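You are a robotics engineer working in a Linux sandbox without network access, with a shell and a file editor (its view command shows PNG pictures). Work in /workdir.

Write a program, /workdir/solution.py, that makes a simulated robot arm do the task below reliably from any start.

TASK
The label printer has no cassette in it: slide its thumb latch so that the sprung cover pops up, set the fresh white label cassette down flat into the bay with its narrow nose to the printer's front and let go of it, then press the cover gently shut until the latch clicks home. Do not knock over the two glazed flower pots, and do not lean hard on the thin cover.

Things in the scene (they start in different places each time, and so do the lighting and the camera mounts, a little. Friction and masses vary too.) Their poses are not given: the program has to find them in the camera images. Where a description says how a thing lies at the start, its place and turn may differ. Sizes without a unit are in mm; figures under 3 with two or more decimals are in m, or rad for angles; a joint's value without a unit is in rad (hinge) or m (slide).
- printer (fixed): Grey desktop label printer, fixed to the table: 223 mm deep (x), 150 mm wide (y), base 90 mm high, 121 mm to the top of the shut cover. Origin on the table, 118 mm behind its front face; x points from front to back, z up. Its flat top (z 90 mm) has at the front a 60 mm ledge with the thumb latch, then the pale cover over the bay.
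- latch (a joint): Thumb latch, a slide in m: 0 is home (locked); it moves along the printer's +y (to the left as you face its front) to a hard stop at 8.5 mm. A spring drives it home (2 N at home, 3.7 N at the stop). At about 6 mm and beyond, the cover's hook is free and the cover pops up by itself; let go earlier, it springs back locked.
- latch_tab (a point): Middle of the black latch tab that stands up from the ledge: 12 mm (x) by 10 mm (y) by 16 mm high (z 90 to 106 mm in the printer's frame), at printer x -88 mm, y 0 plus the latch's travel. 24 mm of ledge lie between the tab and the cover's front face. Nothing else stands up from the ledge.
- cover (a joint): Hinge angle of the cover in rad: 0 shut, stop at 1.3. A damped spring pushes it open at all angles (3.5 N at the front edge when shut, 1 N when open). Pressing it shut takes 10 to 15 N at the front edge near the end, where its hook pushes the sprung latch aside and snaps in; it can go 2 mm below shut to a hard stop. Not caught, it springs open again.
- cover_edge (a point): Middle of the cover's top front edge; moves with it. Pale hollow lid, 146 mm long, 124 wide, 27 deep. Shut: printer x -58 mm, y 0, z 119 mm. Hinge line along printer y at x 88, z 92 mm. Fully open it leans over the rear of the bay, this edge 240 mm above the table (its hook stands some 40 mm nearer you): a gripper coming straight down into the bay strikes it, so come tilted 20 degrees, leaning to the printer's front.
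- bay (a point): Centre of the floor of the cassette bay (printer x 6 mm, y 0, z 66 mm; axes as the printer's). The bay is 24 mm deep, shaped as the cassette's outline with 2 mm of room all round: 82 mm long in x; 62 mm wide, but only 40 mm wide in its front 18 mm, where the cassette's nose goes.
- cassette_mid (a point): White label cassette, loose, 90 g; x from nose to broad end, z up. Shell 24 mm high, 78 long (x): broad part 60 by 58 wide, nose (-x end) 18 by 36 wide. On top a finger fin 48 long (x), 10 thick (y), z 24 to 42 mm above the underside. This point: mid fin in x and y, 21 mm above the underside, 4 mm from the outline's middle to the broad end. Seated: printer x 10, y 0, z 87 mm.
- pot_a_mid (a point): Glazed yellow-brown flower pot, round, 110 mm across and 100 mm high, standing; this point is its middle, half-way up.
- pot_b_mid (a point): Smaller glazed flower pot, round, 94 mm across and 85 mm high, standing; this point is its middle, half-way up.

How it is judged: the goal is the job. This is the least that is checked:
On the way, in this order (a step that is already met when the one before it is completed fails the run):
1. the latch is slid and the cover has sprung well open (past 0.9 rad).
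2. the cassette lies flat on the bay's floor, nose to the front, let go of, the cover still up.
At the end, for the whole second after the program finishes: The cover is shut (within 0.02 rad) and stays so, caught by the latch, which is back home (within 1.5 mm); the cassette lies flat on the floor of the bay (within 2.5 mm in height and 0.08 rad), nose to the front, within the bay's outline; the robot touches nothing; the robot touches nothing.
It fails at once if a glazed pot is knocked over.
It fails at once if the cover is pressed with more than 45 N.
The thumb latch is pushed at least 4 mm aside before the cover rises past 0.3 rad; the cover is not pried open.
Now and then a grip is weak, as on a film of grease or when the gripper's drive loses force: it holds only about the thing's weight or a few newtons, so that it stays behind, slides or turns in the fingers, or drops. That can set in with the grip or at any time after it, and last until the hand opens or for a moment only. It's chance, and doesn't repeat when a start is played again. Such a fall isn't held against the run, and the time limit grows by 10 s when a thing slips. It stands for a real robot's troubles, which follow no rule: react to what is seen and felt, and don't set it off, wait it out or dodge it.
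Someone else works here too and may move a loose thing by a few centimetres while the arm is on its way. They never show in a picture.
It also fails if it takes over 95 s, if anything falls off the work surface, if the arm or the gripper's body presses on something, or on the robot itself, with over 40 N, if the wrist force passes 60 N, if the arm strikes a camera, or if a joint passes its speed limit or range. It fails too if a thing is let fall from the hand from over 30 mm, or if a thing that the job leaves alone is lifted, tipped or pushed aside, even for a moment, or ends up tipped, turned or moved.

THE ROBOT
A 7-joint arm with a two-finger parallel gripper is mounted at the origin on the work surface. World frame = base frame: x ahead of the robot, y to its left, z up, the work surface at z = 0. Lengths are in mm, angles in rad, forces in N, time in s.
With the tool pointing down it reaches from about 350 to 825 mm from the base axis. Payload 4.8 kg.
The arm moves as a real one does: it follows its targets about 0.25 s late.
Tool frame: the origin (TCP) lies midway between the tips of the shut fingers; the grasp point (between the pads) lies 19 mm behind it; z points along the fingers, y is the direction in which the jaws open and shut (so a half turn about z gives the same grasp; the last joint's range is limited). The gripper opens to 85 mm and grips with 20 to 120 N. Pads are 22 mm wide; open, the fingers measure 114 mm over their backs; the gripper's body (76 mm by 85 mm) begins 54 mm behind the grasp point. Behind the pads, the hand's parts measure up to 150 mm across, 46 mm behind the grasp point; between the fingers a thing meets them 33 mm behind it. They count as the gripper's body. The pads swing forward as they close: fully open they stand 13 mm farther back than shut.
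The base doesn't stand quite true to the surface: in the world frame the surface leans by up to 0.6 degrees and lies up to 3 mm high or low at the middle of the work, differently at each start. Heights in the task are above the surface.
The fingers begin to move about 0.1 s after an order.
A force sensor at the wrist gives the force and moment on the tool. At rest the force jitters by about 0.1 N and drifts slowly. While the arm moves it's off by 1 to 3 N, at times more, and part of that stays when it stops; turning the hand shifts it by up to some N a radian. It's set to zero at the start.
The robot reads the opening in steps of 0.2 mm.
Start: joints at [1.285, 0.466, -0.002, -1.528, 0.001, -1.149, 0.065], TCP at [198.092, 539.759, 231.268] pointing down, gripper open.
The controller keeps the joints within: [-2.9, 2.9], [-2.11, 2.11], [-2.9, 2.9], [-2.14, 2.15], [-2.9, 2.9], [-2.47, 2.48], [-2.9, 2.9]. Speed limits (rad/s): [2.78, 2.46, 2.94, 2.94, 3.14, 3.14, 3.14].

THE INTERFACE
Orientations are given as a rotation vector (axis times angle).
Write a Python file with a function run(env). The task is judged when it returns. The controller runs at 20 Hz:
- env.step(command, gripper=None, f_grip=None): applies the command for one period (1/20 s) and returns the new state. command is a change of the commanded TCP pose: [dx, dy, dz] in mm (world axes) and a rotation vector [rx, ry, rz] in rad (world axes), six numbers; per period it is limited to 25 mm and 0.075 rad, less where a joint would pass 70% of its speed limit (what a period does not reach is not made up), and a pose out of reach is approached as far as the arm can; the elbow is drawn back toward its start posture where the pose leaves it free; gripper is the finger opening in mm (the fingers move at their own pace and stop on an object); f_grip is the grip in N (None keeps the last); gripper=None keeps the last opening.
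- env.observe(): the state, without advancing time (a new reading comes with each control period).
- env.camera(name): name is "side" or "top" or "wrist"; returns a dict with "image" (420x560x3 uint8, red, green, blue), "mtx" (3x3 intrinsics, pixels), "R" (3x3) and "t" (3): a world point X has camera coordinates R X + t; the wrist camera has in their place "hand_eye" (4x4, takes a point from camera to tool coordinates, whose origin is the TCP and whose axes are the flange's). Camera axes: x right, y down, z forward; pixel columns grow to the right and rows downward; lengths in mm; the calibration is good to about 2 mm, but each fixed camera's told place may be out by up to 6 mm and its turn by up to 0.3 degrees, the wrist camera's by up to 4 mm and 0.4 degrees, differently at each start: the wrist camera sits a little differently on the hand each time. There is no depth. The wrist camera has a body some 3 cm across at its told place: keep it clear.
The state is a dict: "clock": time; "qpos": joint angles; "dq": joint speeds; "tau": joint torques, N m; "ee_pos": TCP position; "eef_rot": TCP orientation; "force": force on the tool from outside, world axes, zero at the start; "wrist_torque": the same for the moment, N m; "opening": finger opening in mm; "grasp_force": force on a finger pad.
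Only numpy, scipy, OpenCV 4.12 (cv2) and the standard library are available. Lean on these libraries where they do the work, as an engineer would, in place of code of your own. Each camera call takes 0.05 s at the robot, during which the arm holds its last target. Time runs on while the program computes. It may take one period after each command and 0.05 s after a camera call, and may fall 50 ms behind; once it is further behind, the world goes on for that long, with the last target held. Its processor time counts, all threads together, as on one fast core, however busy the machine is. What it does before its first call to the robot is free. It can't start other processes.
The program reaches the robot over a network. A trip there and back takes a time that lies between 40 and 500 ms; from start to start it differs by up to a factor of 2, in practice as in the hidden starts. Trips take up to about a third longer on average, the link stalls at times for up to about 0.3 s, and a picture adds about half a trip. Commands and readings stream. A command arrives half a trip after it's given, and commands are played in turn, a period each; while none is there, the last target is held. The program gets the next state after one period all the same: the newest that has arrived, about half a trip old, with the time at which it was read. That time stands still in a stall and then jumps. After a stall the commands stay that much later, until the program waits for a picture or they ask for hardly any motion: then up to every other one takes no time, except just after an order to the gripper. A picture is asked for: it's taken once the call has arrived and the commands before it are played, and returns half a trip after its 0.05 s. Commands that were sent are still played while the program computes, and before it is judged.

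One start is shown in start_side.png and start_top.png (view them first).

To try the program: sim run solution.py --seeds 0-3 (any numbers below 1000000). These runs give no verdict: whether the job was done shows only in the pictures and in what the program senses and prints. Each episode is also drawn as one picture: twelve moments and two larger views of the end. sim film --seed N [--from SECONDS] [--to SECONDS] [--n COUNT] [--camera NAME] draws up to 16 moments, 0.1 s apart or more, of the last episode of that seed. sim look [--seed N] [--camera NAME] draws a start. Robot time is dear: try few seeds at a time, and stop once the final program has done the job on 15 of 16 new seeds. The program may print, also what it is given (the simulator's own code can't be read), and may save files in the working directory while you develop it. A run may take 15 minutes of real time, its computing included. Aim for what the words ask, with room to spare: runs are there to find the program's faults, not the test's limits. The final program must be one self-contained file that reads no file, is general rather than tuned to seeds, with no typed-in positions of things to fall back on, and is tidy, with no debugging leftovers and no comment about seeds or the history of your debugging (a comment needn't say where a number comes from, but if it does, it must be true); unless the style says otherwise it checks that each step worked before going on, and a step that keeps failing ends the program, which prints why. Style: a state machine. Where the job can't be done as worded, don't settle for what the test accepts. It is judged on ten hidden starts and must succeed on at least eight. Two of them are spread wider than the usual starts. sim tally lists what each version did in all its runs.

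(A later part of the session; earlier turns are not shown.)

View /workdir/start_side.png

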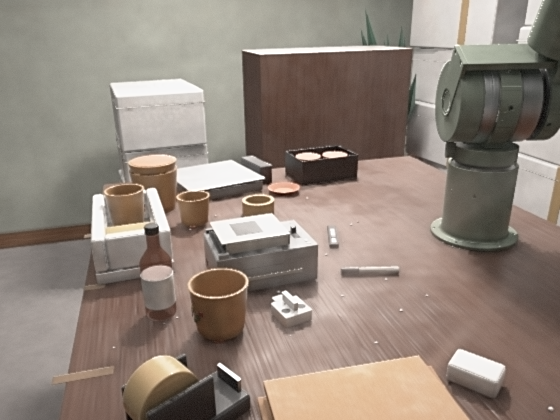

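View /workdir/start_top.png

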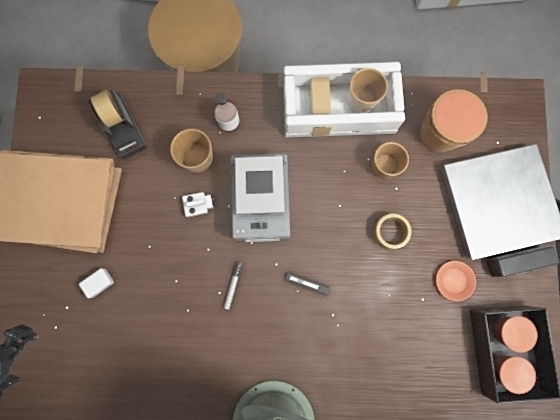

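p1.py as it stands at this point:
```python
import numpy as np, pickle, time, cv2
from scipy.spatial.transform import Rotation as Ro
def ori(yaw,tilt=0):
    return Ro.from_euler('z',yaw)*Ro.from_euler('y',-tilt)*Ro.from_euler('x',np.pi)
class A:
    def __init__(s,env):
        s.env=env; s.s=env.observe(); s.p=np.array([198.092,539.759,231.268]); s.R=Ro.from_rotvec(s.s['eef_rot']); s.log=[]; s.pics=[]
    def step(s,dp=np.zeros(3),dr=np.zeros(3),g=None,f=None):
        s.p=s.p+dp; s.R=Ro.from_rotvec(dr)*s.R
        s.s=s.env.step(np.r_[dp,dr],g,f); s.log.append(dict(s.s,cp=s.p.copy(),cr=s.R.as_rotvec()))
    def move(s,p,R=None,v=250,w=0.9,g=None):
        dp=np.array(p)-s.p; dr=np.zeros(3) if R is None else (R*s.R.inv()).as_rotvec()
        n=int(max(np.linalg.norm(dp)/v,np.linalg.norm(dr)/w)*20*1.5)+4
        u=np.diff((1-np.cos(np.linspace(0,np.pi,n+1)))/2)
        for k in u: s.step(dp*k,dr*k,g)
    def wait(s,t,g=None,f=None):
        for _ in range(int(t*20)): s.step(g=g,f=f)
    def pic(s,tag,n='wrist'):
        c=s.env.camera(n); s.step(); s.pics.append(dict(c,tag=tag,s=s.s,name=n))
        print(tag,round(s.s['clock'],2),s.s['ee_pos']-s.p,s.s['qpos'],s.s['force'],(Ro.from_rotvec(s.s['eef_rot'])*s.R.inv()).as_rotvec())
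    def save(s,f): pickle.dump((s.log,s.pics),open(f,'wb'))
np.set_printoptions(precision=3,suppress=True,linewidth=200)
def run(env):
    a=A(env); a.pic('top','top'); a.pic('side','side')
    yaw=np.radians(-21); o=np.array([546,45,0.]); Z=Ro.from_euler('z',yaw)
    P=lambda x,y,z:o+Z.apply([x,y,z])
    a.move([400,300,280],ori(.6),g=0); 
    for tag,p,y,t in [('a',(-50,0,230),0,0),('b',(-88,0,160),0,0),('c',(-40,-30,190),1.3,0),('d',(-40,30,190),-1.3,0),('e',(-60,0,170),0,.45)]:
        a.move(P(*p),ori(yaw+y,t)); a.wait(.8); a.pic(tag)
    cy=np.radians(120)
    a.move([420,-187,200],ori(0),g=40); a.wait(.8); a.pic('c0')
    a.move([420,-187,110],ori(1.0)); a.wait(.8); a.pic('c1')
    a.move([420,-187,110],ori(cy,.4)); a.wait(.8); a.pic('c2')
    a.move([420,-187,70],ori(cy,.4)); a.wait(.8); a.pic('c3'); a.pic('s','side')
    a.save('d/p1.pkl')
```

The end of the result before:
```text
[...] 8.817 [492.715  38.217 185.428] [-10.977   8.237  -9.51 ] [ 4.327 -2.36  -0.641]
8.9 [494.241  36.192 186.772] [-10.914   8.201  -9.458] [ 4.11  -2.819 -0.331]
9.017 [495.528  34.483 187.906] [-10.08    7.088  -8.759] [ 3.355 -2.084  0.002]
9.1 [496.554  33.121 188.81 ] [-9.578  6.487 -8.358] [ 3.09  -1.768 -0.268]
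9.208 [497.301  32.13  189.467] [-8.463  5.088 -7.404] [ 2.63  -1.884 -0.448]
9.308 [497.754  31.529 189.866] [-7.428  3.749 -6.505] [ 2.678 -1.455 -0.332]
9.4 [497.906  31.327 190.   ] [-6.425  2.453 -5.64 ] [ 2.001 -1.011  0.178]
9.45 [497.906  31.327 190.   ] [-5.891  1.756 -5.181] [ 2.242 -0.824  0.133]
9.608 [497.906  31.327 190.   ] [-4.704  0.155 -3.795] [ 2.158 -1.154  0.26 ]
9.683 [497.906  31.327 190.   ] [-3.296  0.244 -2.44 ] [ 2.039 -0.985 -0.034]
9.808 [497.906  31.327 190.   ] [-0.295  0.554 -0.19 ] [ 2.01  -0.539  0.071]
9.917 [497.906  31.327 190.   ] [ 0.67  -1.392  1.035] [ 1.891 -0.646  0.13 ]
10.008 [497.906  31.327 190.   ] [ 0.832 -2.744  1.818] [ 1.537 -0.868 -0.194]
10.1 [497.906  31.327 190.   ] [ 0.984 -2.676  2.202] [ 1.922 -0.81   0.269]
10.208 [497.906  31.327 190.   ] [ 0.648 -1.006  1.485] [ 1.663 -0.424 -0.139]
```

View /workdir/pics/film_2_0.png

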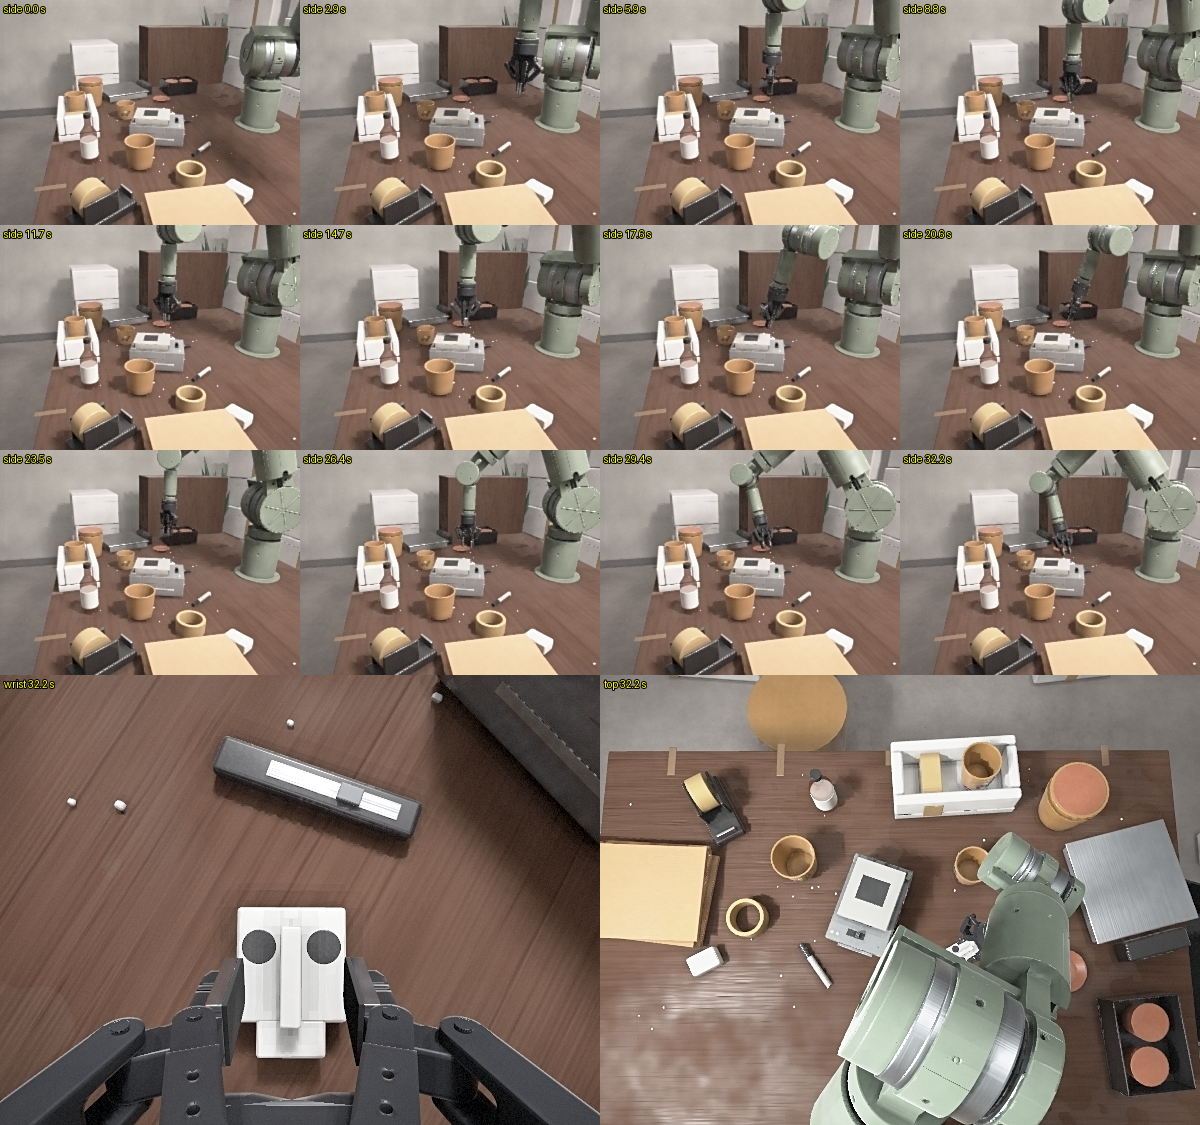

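```bash
cd /workdir; (for s in $(seq 8 31); do sim look --seed $s --camera top; done > looks.txt 2>&1 &) ; cat > geo.py <<'E'
import pickle,numpy as np,cv2
from scipy.spatial.transform import Rotation as Ro
from scipy.optimize import least_squares
from scipy.ndimage import map_coordinates
np.set_printoptions(precision=3,suppress=True,linewidth=200)
L,P=pickle.load(open('d/p1.pkl','rb'))
def rect(x0,x1,y0,y1,z,n=12):
    c=np.array([[x0,y0,z],[x1,y0,z],[x1,y1,z],[x0,y1,z]],float);u=np.linspace(.08,.92,n)[:,None]
    return np.vstack([c[i]+u*(c[(i+1)%4]-c[i]) for i in range(4)]),np.vstack([np.tile((c[(i+1)%4]-c[i])/np.linalg.norm(c[(i+1)%4]-c[i]),(n,1)) for i in range(4)])
def model(g):
    a=[rect(-58,g[10],-g[11],g[11],119),rect(g[0],g[1],g[2],g[3],g[4]),rect(g[5],g[6],g[7],g[8],g[9],6)]
    return np.vstack([x[0] for x in a]),np.vstack([x[1] for x in a]),np.r_[np.ones(48),-np.ones(48),-np.ones(24)]
def proj(x,p,X):
    W=Ro.from_euler('xyz',x[3:6]).apply(X)+x[:3]
    T=Ro.from_rotvec(p['s']['eef_rot']).inv().apply(W-p['s']['ee_pos'])
    H=p['hand_eye'];C=Ro.from_rotvec(x[9:12]).apply((T-H[:3,3]-x[6:9])@H[:3,:3])
    n=C[:,:2]/C[:,2:];K=p['mtx'];n=n*(1+x[12]+x[13]*(n**2).sum(1,keepdims=True))
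    return n*K[0,0]+K[:2,2]
x=np.r_[546,43,0,0,0,np.radians(-20),np.zeros(8),-8,52,-32,32,119.5,-95,-81,-16,26,90,88,62]
V=P[2:7]
for rad in (12,6,3,2,2):
    ob=[]
    for p in V:
        X,T,pol=model(x[14:]);u=proj(x,p,X);t=proj(x,p,X+T)-u;t/=np.linalg.norm(t,axis=1)[:,None];n=np.c_[t[:,1],-t[:,0]]
        G=cv2.GaussianBlur(p['image'].astype(np.float32).mean(2),(0,0),.8);s=np.arange(-rad,rad+.1,.25)
        q=u[:,None]+s[None,:,None]*n[:,None];pr=map_coordinates(G,[q[...,1],q[...,0]],order=3)
        d=np.gradient(pr,axis=1)*4*pol[:,None];k=d[:,1:-1].argmax(1)+1;i=np.arange(len(k))
        a,b,c=d[i,k-1],d[i,k],d[i,k+1];o=s[k]+.25*np.clip(.5*(a-c)/(a-2*b+c-1e-9),-1,1)
        ok=(b>6)&(u[:,1]>5)&((u[:,1]<255)|(abs(u[:,0]-275)>50))&(u[:,1]<310)
        ob.append((u+o[:,None]*n,n,ok))
    def f(x):
        X=model(x[14:])[0]
        return np.concatenate([(((proj(x,p,X)-o)*n).sum(1))[ok] for p,(o,n,ok) in zip(V,ob)]+[x[6:9]/20,x[9:12]*20,[x[12]*50,x[13]*3]])
    r=least_squares(f,x,loss='cauchy',f_scale=.3,x_scale='jac');x=r.x
    print(x[:6],x[6:14],x[14:],np.median(abs(r.fun)),len(r.fun))
I=[]
for p in V:
    im=cv2.resize(p['image'][...,::-1],None,fx=1.5,fy=1.5)
    for u in proj(x,p,model(x[14:])[0]): cv2.circle(im,tuple(((u+.5)*1.5).astype(int)),1,(0,0,255),-1)
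    I.append(im)
cv2.imwrite('m.png',np.vstack([np.hstack(I[:2]),np.hstack(I[2:4])]))
E
python3 geo.py; python3 -c "import matplotlib" 
```

View /workdir/m.png

```text
[544.151  44.912   6.305  -0.015  -0.01   -0.27 ] [-1.333 -2.68   0.867 -0.013 -0.016  0.068  0.006 -0.007] [ -9.321  48.777 -35.475  32.494 121.089 -94.814 -79.036 -17.28   25.468  94.113  85.926  61.566] 0.22289592960231974 486
[544.307  46.385   7.467  -0.003  -0.007  -0.267] [-0.377 -2.062  0.524 -0.009 -0.013  0.07   0.01   0.009] [ -9.684  47.962 -35.515  31.856 120.921 -94.382 -78.729 -17.333  24.957  93.632  84.475  61.343] 0.21723001570940495 490
[544.368  46.518   7.417  -0.002  -0.007  -0.267] [-0.387 -1.998  0.479 -0.009 -0.013  0.07   0.009  0.01 ] [ -9.653  48.005 -35.536  31.847 120.966 -94.421 -78.768 -17.378  24.963  93.589  84.53   61.37 ] 0.20150078670819116 479
[544.395  46.402   7.46   -0.003  -0.008  -0.266] [-0.523 -2.08   0.723 -0.009 -0.013  0.07   0.008  0.008] [ -9.626  48.098 -35.557  31.912 120.822 -94.501 -78.82  -17.381  25.021  93.485  84.595  61.408] 0.19009318147639734 452
[544.399  46.393   7.463  -0.003  -0.008  -0.266] [-0.535 -2.086  0.748 -0.009 -0.013  0.07   0.007  0.008] [ -9.623  48.107 -35.558  31.918 120.81  -94.512 -78.829 -17.384  25.026  93.469  84.601  61.412] 0.1891249148890532 451
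Traceback (most recent call last):
  File "<string>", line 1, in <module>
    import matplotlib
ModuleNotFoundError: No module named 'matplotlib'
```

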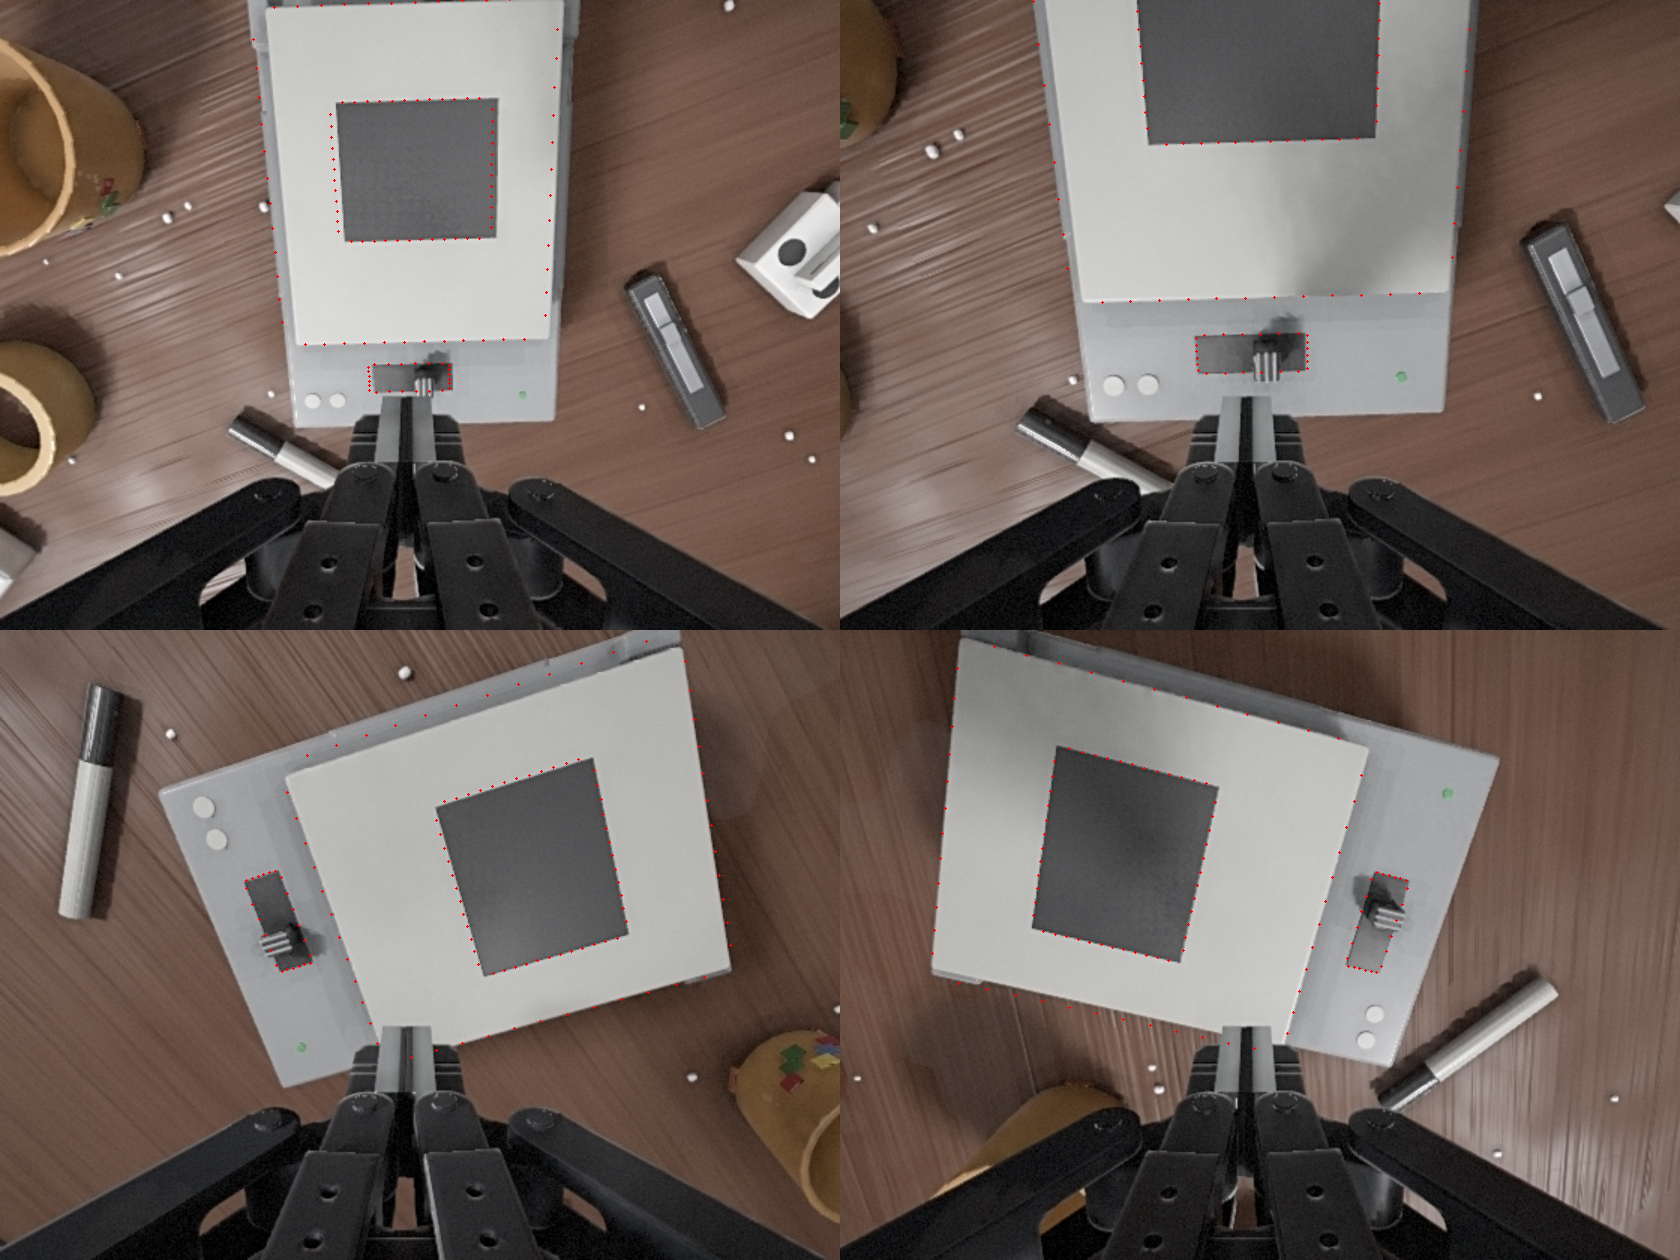

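```bash
cd /workdir; python3 - <<'E'
s=open('geo.py').read()
s=s.replace("for rad in (12,6,3,2,2):","""CW=[]
for p in V:
    g=cv2.GaussianBlur(p['image'].mean(2).astype(np.uint8),(0,0),1)
    cs,_=cv2.findContours((g<135).astype(np.uint8),cv2.RETR_LIST,cv2.CHAIN_APPROX_NONE)
    for c in cs:
        a=cv2.approxPolyDP(c,4,True)
        if len(a)==4 and 5000<cv2.contourArea(c)<20000 and a[:,0,1].min()>2: CW.append((p,a[:,0].astype(float)))
print(len(CW))
def f0(x):
    g=x[14:];X=np.array([[g[0],g[2],g[4]],[g[1],g[2],g[4]],[g[1],g[3],g[4]],[g[0],g[3],g[4]]]);r=[]
    for p,a in CW:
        u=proj(x,p,X);r.append((u-a[np.linalg.norm(u[:,None]-a,axis=2).argmin(1)]).ravel())
    return np.r_[np.concatenate(r),x[6:9]/3,x[9:12]*200,x[12]*500,x[13]*30,g[2]+g[3],g[0]+8,g[4]-119.5,x[3:5]*100]
r=least_squares(f0,x,x_scale='jac');x=r.x;print(x,r.fun)
for rad in (6,4,3,2,2):""")
open('geo.py','w').write(s)
E
python3 geo.py
```

```text
3
[   542.5       44.301      9.382      0.002     -0.001     -0.33       1.662      1.393      2.51       0.         0.009      0.011      0.        -0.003     -8.        48.318    -33.039     33.039
    119.5    10196.119  23621.857   5580.024 -18905.167   5352.484  -3618.378 -10218.252] [-2.33  -0.119 -3.38  -0.24  -2.89   0.105 -2.885  0.551 -0.416 -0.42   0.453  0.423  0.386  0.014 -0.601 -0.176  1.966 -1.042  3.174  0.582  2.863  0.394  2.541 -0.117  0.554  0.464  0.837  0.002
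  1.733  2.207  0.1   -0.082  0.     0.     0.     0.18  -0.064]
[542.5    44.301   9.382   0.002  -0.001  -0.33 ] [ 1.662  1.393  2.51   0.     0.009  0.011  0.    -0.003] [    -8.759     48.318    -33.039     33.039    119.5    40000.557  44593.75    5580.024 -21441.829   4765.932  -3618.378 -10218.252] 0.8549051622596832 228
[536.19   53.326 -30.022   0.021   0.007  -0.256] [ 1.532 -1.486  6.719  0.007 -0.011  0.08  -0.001  0.007] [    -2.483     53.746    -35.457     29.965    160.627  40001.246  44594.877   5581.516 -21443.877   4768.76   -3631.253 -10230.78 ] 0.1590088653008011 220
[523.599  49.572 -14.843   0.032  -0.002  -0.255] [ 1.802 -0.449  0.183 -0.001 -0.006  0.082  0.033  0.014] [    10.136     66.284    -27.458     37.987    144.877  39999.097  44592.601   5579.617 -21442.002   4767.316  -3640.762 -10240.301] 0.17458050633476913 227
[524.869  48.724 -11.509   0.033  -0.002  -0.254] [ 1.905 -0.348  0.063 -0.001 -0.006  0.083  0.035  0.012] [     8.62      64.694    -26.841     38.512    141.613  39997.67   44591.277   5578.498 -21440.894   4766.15   -3651.336 -10250.854] 0.1870496505375517 227
[549.537  57.253 -33.584   0.033  -0.002  -0.254] [ 1.882 -0.362  0.134 -0.001 -0.006  0.083  0.034  0.011] [   -13.07      43.02     -40.58      24.785    164.179  39994.826  44588.828   5576.037 -21438.762   4763.379  -3671.125 -10270.641] 0.18409141814313054 227
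```

```bash
cd /workdir; python3 - <<'E'
s=open('geo.py').read()
s=s[:s.index("CW=[]")]+'''
g=x[14:].copy();g[:4]=[-8,49,-33,33]
def meas(p,xx,rad):
        X,T,pol=model(xx[14:]);u=proj(xx,p,X);t=proj(xx,p,X+T)-u;t/=np.linalg.norm(t,axis=1)[:,None];n=np.c_[t[:,1],-t[:,0]]
        G=cv2.GaussianBlur(p['image'].astype(np.float32).mean(2),(0,0),.8);s=np.arange(-rad,rad+.1,.25)
        q=u[:,None]+s[None,:,None]*n[:,None];pr=map_coordinates(G,[q[...,1],q[...,0]],order=3)
        d=np.gradient(pr,axis=1)*4*pol[:,None];k=d[:,1:-1].argmax(1)+1;i=np.arange(len(k))
        a,b,c=d[i,k-1],d[i,k],d[i,k+1];o=s[k]+.25*np.clip(.5*(a-c)/(a-2*b+c-1e-9),-1,1)
        ok=(b>6)&(u[:,1]>5)&((u[:,1]<255)|(abs(u[:,0]-275)>50))&(u[:,1]<310)
        if rad>5: ok[:48]=False;ok[96:]=False
        return (u+o[:,None]*n,n,ok)
y=np.r_[np.tile([545,44,0,0,0,-.33],5),0,0,g]
ex=lambda y,i:np.r_[y[6*i:6*i+6],np.zeros(6),y[30:]]
for rad in (14,6,4,3,2,2):
    ob=[meas(p,ex(y,i),rad) for i,p in enumerate(V)]
    def f(y):
        G=y[32:];X=model(G)[0]
        return np.concatenate([(((proj(ex(y,i),p,X)-o)*n).sum(1))[ok] for i,(p,(o,n,ok)) in enumerate(zip(V,ob))]+[[y[30]*100,y[31]*3],(G-g)*(3 if rad>5 else .03),[(G[11]-62)*9,(G[4]-119.3)*9],y[3:30:6]*20,y[4:30:6]*20])
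    r=least_squares(f,y,loss='soft_l1',f_scale=.3,x_scale='jac');y=r.x
print(y[:30].reshape(5,6),y[30:],np.median(abs(r.fun)),len(r.fun))
for i,p in enumerate(V):
    c=Ro.from_euler('xyz',y[6*i+3:6*i+6]).apply([0,0,119])+y[6*i:6*i+3];print(c,p['s']['dq'])
'''
open('geo2.py','w').write(s)
E
python3 geo2.py
```

```text
[[546.42   39.912  19.785   0.005  -0.032  -0.336]
 [543.455  39.981  15.238  -0.002  -0.014  -0.34 ]
 [545.302  41.866  16.109   0.003  -0.008  -0.338]
 [544.154  41.704  17.163  -0.001  -0.017  -0.339]
 [543.151  47.205  16.676   0.022  -0.01   -0.334]] [  0.     -0.006 -11.007  44.899 -32.585  32.957 119.31  -94.338 -79.015 -14.755  26.521  93.668 306.659  61.999] 0.14463517750099197 430
[542.665  40.597 138.724] [-0.043 -0.014  0.06  -0.021 -0.032  0.005  0.023]
[542.005  40.789 134.226] [-0.03  -0.029  0.03  -0.01  -0.022  0.002  0.013]
[544.306  41.866 135.104] [ 0.022  0.008 -0.029  0.009  0.016 -0.002 -0.01 ]
[542.306  42.532 136.146] [-0.039 -0.025  0.057 -0.018 -0.034  0.006  0.024]
[541.215  45.08  135.642] [ 0.01   0.008 -0.013  0.017  0.025  0.    -0.019]
```

```bash
cd /workdir; sed -i 's/g\[:4\]=\[-8,49,-33,33\]/g[:4]=[-10,50,-35,35];g[5:9]=[-96,-80,-18,26]/' geo2.py; cat >> geo2.py <<'E'
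x=ex(y,2)
def f(x):
    X=model(x[14:])[0]
    return np.concatenate([(((proj(x,p,X)-o)*n).sum(1))[ok] for p,(o,n,ok) in zip(V,ob)]+[x[6:9]/20,x[9:12]*20,[x[12]*50,x[13]*3],(x[14:]-y[32:])*10])
r=least_squares(f,x,loss='soft_l1',f_scale=.3,x_scale='jac');x=r.x
print(x[:6],x[6:14],x[14:],np.median(abs(r.fun)),len(r.fun))
E
python3 geo2.py
```

```text
[[537.069  43.058   0.746   0.003   0.003  -0.339]
 [539.49   42.601   3.088   0.006   0.     -0.338]
 [540.054  41.1     1.682   0.005   0.007  -0.338]
 [541.189  45.71    2.74   -0.003  -0.002  -0.34 ]
 [541.46   46.443   2.464   0.008   0.     -0.334]] [ -0.001  -0.     -7.771  52.503 -35.348  35.146 119.385 -96.814 -80.4   -16.246  28.116  90.303  89.926  62.   ] 0.11155140485280285 517
[537.245  42.662 119.746] [-0.043 -0.014  0.06  -0.021 -0.032  0.005  0.023]
[539.256  41.901 122.086] [-0.03  -0.029  0.03  -0.01  -0.022  0.002  0.013]
[540.624  40.228 120.678] [ 0.022  0.008 -0.029  0.009  0.016 -0.002 -0.01 ]
[541.034  46.122 121.739] [-0.039 -0.025  0.057 -0.018 -0.034  0.006  0.024]
[541.158  45.527 121.46 ] [ 0.01   0.008 -0.013  0.017  0.025  0.    -0.019]
[544.15   45.356   6.161   0.009  -0.015  -0.27 ] [-2.58  -1.345  4.643 -0.014 -0.011  0.067 -0.038 -0.021] [ -7.76   52.256 -34.965  35.131 119.404 -96.849 -80.433 -16.263  28.114  90.313  89.93   61.708] 0.4632903297952516 511
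```

```bash
cd /workdir; sed -i 's|u=np.diff((1-np.cos(np.linspace(0,np.pi,n+1)))/2)|t=np.linspace(0,1,n+5);u=np.diff(t**3*(10-15*t+6*t*t))|' dev.txt; cat dev.txt > p2.py; cat >> p2.py <<'E'
def run(env):
    a=A(env)
    yaw=-.338; o=np.array([541,43.5,2.]); Z=Ro.from_euler('z',yaw)
    P=lambda x,y,z:o+Z.apply([x,y,z])
    a.move([400,300,280],ori(.6),g=0); 
    for tag,p,y,t in [('a',(-50,0,230),0,0),('c',(-40,-30,190),1.3,0),('d',(-40,30,190),-1.3,0),('e',(-50,0,170),0,.36),('b',(-88,0,160),0,0)]:
        a.move(P(*p),ori(yaw+y,t)); a.wait(1); a.pic(tag); a.wait(1.5); a.pic(tag)
    a.move(P(-95,-20,98),v=80); a.wait(1); a.pic('l0')
    f0=a.s['force']
    for i in range(100):
        a.step(Z.apply([0,.25,0])); F=Z.inv().apply(a.s['force']-f0)
        if i%2==0: print(round(a.s['clock'],2),Z.inv().apply(a.p-o),Z.inv().apply(a.s['ee_pos']-o),F)
        if F[1]<-12: break
    for i in range(4): a.wait(.2); a.pic('l1'); print(Z.inv().apply(a.s['force']-f0))
    a.move(P(-95,-18,98),v=40); a.move(P(-95,-18,170)); a.wait(1); a.pic('o1'); a.pic('side','side')
    a.move(P(-40,0,170),ori(yaw,.36)); a.wait(1.5); a.pic('o2')
    a.move(P(-15,0,135),ori(yaw,.36)); a.wait(1.5); a.pic('o3'); a.pic('side','side')
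    a.move(P(-60,0,170),ori(yaw,.1));a.move(P(-60,0,280),ori(yaw,0));a.wait(1);a.pic('o4'); a.move(P(105,0,280));a.move(P(105,0,222),v=100);a.wait(.5); a.pic('side','side')
    C=lambda th:P(88-130*np.cos(th)+27*np.sin(th)+11,0,92+130*np.sin(th)+27*np.cos(th))
    f0=a.s['force']
    a.move(C(1.3),v=60)
    t=np.linspace(0,1,70)
    for th in 1.3-1.22*(1-np.cos(np.pi*t))/2:
        a.step(C(th)-a.p)
    for i in range(90):
        a.step(np.array([0,0,-.25])); F=Z.inv().apply(a.s['force']-f0)
        if i%2==0: print(round(a.s['clock'],2),Z.inv().apply(a.p-o),Z.inv().apply(a.s['ee_pos']-o),F)
        if F[2]>24: break
    for i in range(10): a.step(); print(Z.inv().apply(a.s['ee_pos']-o),Z.inv().apply(a.s['force']-f0))
    a.move(P(-60,0,180));a.wait(1);a.pic('end')
    a.save('d/p2.pkl')
E
sim run p2.py --seeds 0; python3 -c "
import pickle,cv2,numpy as np
L,P=pickle.load(open('d/p2.pkl','rb'))
I=[p['image'][...,::-1] for p in P[10:]];I=[I[i] for i in (0,1,2,5,6,7,8,9,10,11,12,4)]
cv2.imwrite('m.png',np.vstack([np.hstack(I[i:i+3]) for i in (0,3,6,9)]))"
```

View /workdir/m.png

```text
seed 0: ran (64.86 s)
  peaks (forces smoothed over 0.04 s; joint_speed as a share of its limit): {'wrist_N': 43.18, 'joint_speed': 0.32}
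  printed:
    a 5.46 [ 0.073  0.064 -0.137] [ 0.398  0.392 -0.263 -1.676  0.112 -1.087  0.44 ] [ 5.62  -8.544 -0.062] [-0.    -0.001  0.   ]
    a 7.21 [-0.011  0.013 -0.006] [ 0.342  0.367 -0.188 -1.698  0.075 -1.083  0.47 ] [ 5.709 -8.16  -0.196] [-0.    -0.001  0.   ]
    c 11.04 [ 0.107 -0.04  -0.195] [ 0.148  0.358 -0.02  -1.807  0.009 -0.976 -0.837] [ 1.621 -0.435  0.098] [ 0.001 -0.001  0.   ]
    c 12.76 [ 0.017 -0.     0.   ] [ 0.174  0.366 -0.052 -1.796  0.024 -0.978 -0.85 ] [ 1.669 -0.394  0.043] [ 0.001 -0.001 -0.   ]
    d 18.78 [-0.044  0.025 -0.017] [ 0.413  0.475 -0.241 -1.664  0.127 -1.018  1.769] [ -0.63  -14.28   -0.006] [-0.001  0.     0.   ]
    d 20.52 [-0.012  0.007 -0.008] [ 0.361  0.45  -0.167 -1.687  0.084 -1.012  1.804] [ -0.527 -14.322  -0.007] [-0.001  0.     0.   ]
    e 24.58 [-0.417 -0.189 -0.228] [ 0.647  0.324 -0.331 -2.111 -0.279 -0.457  0.919] [ 5.712 -8.441  2.684] [-0.001 -0.001 -0.   ]
    e 26.48 [-0.014 -0.061  0.051] [ 0.68   0.339 -0.369 -2.097 -0.241 -0.456  0.888] [ 5.312 -8.524  2.602] [-0.    -0.001 -0.   ]
    b 28.92 [0.035 0.075 0.139] [ 0.346  0.375 -0.133 -1.887  0.062 -0.882  0.52 ] [ 5.841 -8.361 -0.082] [-0.    -0.002  0.   ]
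    b 30.67 [ 0.157  0.405 -0.005] [ 0.344  0.375 -0.131 -1.887  0.062 -0.882  0.521] [ 5.96  -8.303 -0.012] [ 0.001 -0.001 -0.001]
    l0 33.53 [0.059 0.199 0.049] [ 0.315  0.453 -0.131 -1.979  0.088 -0.714  0.468] [ 5.556 -8.431  0.335] [ 0.    -0.001  0.   ]
    33.59 [-95.   -19.75  98.  ] [-94.906 -20.105  98.102] [ 0.198  0.051 -0.136]
    33.68 [-95.   -19.25  98.  ] [-94.827 -20.359  98.143] [ 0.192  0.063 -0.267]
    33.78 [-95.   -18.75  98.  ] [-94.857 -20.395  98.072] [ 0.221  0.059 -0.253]
    33.9 [-95.   -18.25  98.  ] [-95.023 -20.509  97.715] [ 0.305 -0.055 -0.064]
    33.98 [-95.   -17.75  98.  ] [-95.121 -20.582  97.497] [ 0.195 -0.052 -0.202]
    34.1 [-95.   -17.25  98.  ] [-95.265 -20.459  97.363] [ 0.245 -0.109 -0.125]
    34.17 [-95.   -16.75  98.  ] [-95.5   -20.019  97.341] [ 0.114 -0.081 -0.275]
    34.29 [-95.   -16.25  98.  ] [-95.993 -19.08   97.299] [ 0.205  0.081 -0.272]
    34.39 [-95.   -15.75  98.  ] [-96.347 -18.516  97.19 ] [ 0.323 -0.055 -0.415]
    34.39 [-95.   -15.25  98.  ] [-96.347 -18.516  97.19 ] [ 0.323 -0.055 -0.415]
    34.59 [-95.   -14.75  98.  ] [-96.923 -17.802  96.843] [ 0.279 -0.01  -0.122]
    34.7 [-95.   -14.25  98.  ] [-96.359 -17.117  97.041] [-2.394 -3.058 -0.396]
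    34.77 [-95.   -13.75  98.  ] [-95.721 -16.586  97.297] [-2.537 -2.91  -0.237]
    34.9 [-95.   -13.25  98.  ] [-94.844 -15.643  97.682] [-2.851 -3.241 -0.557]
    35.0 [-95.   -12.75  98.  ] [-94.896 -15.217  97.865] [-1.28  -3.317 -2.075]
    35.09 [-95.   -12.25  98.  ] [-94.854 -14.766  97.948] [-0.973 -3.543 -2.006]
    35.19 [-95.   -11.75  98.  ] [-94.872 -14.306  97.971] [-1.065 -3.61  -2.276]
    35.3 [-95.   -11.25  98.  ] [-94.88  -13.813  97.988] [-1.249 -3.881 -2.127]
    35.39 [-95.   -10.75  98.  ] [-94.879 -13.396  98.011] [-0.896 -3.963 -2.315]
    35.48 [-95.   -10.25  98.  ] [-94.872 -12.98   98.037] [-1.026 -4.195 -2.345]
    35.57 [-95.    -9.75  98.  ] [-94.873 -12.608  98.053] [-0.928 -4.376 -2.517]
    35.7 [-95.    -9.25  98.  ] [-94.86  -12.005  98.075] [-1.147 -4.395 -2.519]
    35.79 [-95.    -8.75  98.  ] [-94.855 -11.597  98.082] [-1.252 -4.309 -2.42 ]
    35.88 [-95.    -8.25  98.  ] [-94.684 -11.12   98.152] [-0.951 -4.025 -1.142]
    35.99 [-95.    -7.75  98.  ] [-94.579 -10.5    98.187] [-1.62  -3.365 -1.113]
    36.09 [-95.    -7.25  98.  ] [-94.631 -10.066  98.136] [-0.954 -3.325 -0.535]
    36.19 [-95.    -6.75  98.  ] [-94.778  -9.139  98.123] [ 0.561 -3.431 -0.52 ]
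    36.29 [-95.    -6.25  98.  ] [-94.756  -8.322  98.093] [ 0.405 -3.487 -0.527]
    36.4 [-95.    -5.75  98.  ] [-94.981  -8.017  98.042] [ 3.031 -6.422  0.081]
    36.49 [-95.    -5.25  98.  ] [-94.975  -7.761  98.044] [ 3.176 -9.748 -0.075]
    36.59 [-95.    -4.75  98.  ] [-95.03   -7.542  98.01 ] [  4.162 -12.53    0.593]
    l1 37.05 [-0.893 -1.771 -0.121] [ 0.339  0.463 -0.131 -1.962  0.087 -0.723  0.498] [  4.367 -35.321   4.102] [-0.001  0.    -0.004]
    [  7.795 -25.762   3.767]
    l1 37.51 [-0.889 -1.709 -0.115] [ 0.339  0.463 -0.131 -1.961  0.087 -0.723  0.499] [  4.243 -36.352   4.09 ] [-0.001  0.001 -0.005]
    [  8.02  -26.776   3.755]
    l1 37.94 [-0.889 -1.698 -0.111] [ 0.339  0.463 -0.131 -1.961  0.087 -0.723  0.499] [  4.211 -36.551   4.223] [-0.001  0.001 -0.005]
    [  8.056 -26.974   3.888]
    l1 38.38 [-0.887 -1.686 -0.11 ] [ 0.339  0.463 -0.131 -1.961  0.087 -0.723  0.499] [  4.339 -36.864   4.061] [-0.001  0.001 -0.005]
    [  8.28  -27.228   3.726]
    o1 41.27 [-0.261 -0.211 -0.471] [ 0.337  0.34  -0.15  -1.911  0.063 -0.895  0.494] [ 5.694 -7.883  0.018] [-0.001 -0.    -0.   ]
    side 41.5 [-0.255 -0.24  -0.468] [ 0.337  0.34  -0.15  -1.911  0.063 -0.895  0.494] [ 5.639 -7.916  0.008] [-0.001 -0.    -0.   ]
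    o2 44.29 [-2.278 -0.941 -1.468] [ 0.676  0.362 -0.386 -2.071 -0.198 -0.459  0.835] [ 5.566 -8.305  2.475] [-0.002  0.002 -0.   ]
    o3 46.75 [ 0.292  0.136 -0.035] [ 0.616  0.466 -0.375 -2.038 -0.13  -0.374  0.754] [ 5.518 -8.317  2.527] [-0.    -0.002  0.   ]
    side 46.98 [0.414 0.239 0.21 ] [ 0.617  0.467 -0.376 -2.037 -0.128 -0.374  0.752] [ 5.658 -8.215  2.532] [ 0.    -0.003  0.   ]
    o4 50.11 [0.834 0.734 0.596] [ 0.312  0.284 -0.131 -1.664  0.04  -1.193  0.51 ] [ 6.121 -8.375 -0.181] [ 0.001 -0.003 -0.   ]
    side 53.58 [-0.105  0.001 -0.632] [ 0.056  0.596  0.026 -1.333 -0.016 -1.213  0.422] [ 5.769 -8.163  0.114] [-0. -0. -0.]
    57.88 [-28.427   0.    129.053] [-27.401   0.15  132.689] [-2.945  3.904  8.845]
    57.98 [-28.427   0.    128.553] [-27.828   0.169 131.349] [-3.241  4.134  9.742]
    58.07 [-28.427   0.    128.053] [-28.081   0.164 130.544] [-3.471  4.092 10.018]
    58.17 [-28.427   0.    127.553] [-28.275   0.173 129.862] [-4.318  3.761 10.639]
    58.28 [-28.427   0.    127.053] [-28.446   0.167 129.228] [-5.403  3.736 11.332]
    58.38 [-28.427   0.    126.553] [-28.581   0.167 128.708] [-5.845  3.988 11.804]
    58.47 [-28.427   0.    126.053] [-28.691   0.166 128.269] [-6.341  3.919 11.84 ]
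    58.58 [-28.427   0.    125.553] [-28.688   0.125 127.663] [-4.01   1.771  5.687]
    58.67 [-28.427   0.    125.053] [-28.716  -0.077 127.026] [-5.327  3.81   6.61 ]
    58.78 [-28.427   0.    124.553] [-28.741  -0.156 126.415] [-5.33   3.7    6.435]
    58.88 [-28.427   0.    124.053] [-28.879  -0.102 125.902] [-5.149  2.43   6.095]
    58.98 [-28.427   0.    123.553] [-28.995  -0.129 125.384] [-6.311  3.034  6.584]
    59.07 [-28.427   0.    123.053] [-29.11   -0.124 124.907] [-6.722  3.057  6.741]
    59.18 [-28.427   0.    122.553] [-29.198  -0.135 124.297] [-7.185  2.793  6.774]
    59.27 [-28.427   0.    122.053] [-29.209  -0.169 123.835] [-6.772  2.734  6.507]
    59.38 [-28.427   0.    121.553] [-29.236  -0.196 123.325] [-6.79   2.656  6.633]
    59.48 [-28.427   0.    121.053] [-29.271  -0.218 122.813] [-7.071  2.473  6.655]
    59.58 [-28.427   0.    120.553] [-28.492  -0.226 122.341] [-0.657  0.205  0.766]
    59.68 [-28.427   0.    120.053] [-28.495  -0.407 121.821] [-4.196  4.41   5.864]
    59.75 [-28.427   0.    119.553] [-28.572  -0.284 121.517] [-4.26   1.733  6.139]
    59.88 [-28.427   0.    119.053] [-28.68   -0.228 120.962] [-5.67   0.216  6.565]
    59.98 [-28.427   0.    118.553] [-28.667  -0.208 120.57 ] [-3.778  0.223  3.253]
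    60.08 [-28.427   0.    118.053] [-28.414  -0.194 120.122] [-5.93   0.637  5.171]
    60.18 [-28.427   0.    117.553] [-28.456  -0.234 119.461] [-4.465  2.023  5.179]
    60.27 [-28.427   0.    117.053] [-28.58   -0.253 118.892] [-4.554  2.42   5.513]
    60.38 [-28.427   0.    116.553] [-28.695  -0.2   118.359] [-4.566  1.018  5.227]
    60.48 [-28.427   0.    116.053] [-28.77   -0.206 117.922] [-5.958  1.29   8.944]
    60.58 [-28.427   0.    115.553] [-28.828  -0.2   117.535] [-7.351  0.959 13.008]
    60.67 [-28.427   0.    115.053] [-28.87   -0.198 117.215] [-8.709  0.979 16.51 ]
    60.75 [-28.427   0.    114.553] [-28.911  -0.196 116.923] [-9.773  0.728 19.733]
    60.87 [-28.427   0.    114.053] [-28.969  -0.189 116.501] [-11.341   0.74   23.976]
    [-29.027  -0.188 116.102] [-12.909   0.599  28.407]
    [-29.053  -0.179 115.917] [-13.6     0.514  30.385]
    [-29.074  -0.179 115.734] [-14.513   0.496  31.995]
    [-29.101  -0.176 115.552] [-15.149   0.487  33.879]
    [-29.123  -0.179 115.378] [-15.85    0.472  35.701]
    [-29.151  -0.179 115.209] [-16.189   0.504  37.369]
    [-29.162  -0.174 115.113] [-16.698   0.533  38.353]
    [-29.169  -0.174 115.068] [-16.789   0.55   38.791]
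    [-29.176  -0.178 115.023] [-17.071   0.537  39.411]
    [-29.178  -0.173 115.008] [-17.13    0.611  39.544]
    end 63.47 [-0.63  -0.202 -0.538] [ 0.28   0.381 -0.093 -1.812  0.041 -0.951  0.509] [ 5.741 -8.016 -0.018] [-0.001  0.    -0.001]
seed 0 drawn, picture: /workdir/pics/film_3_0.png
1 run
```

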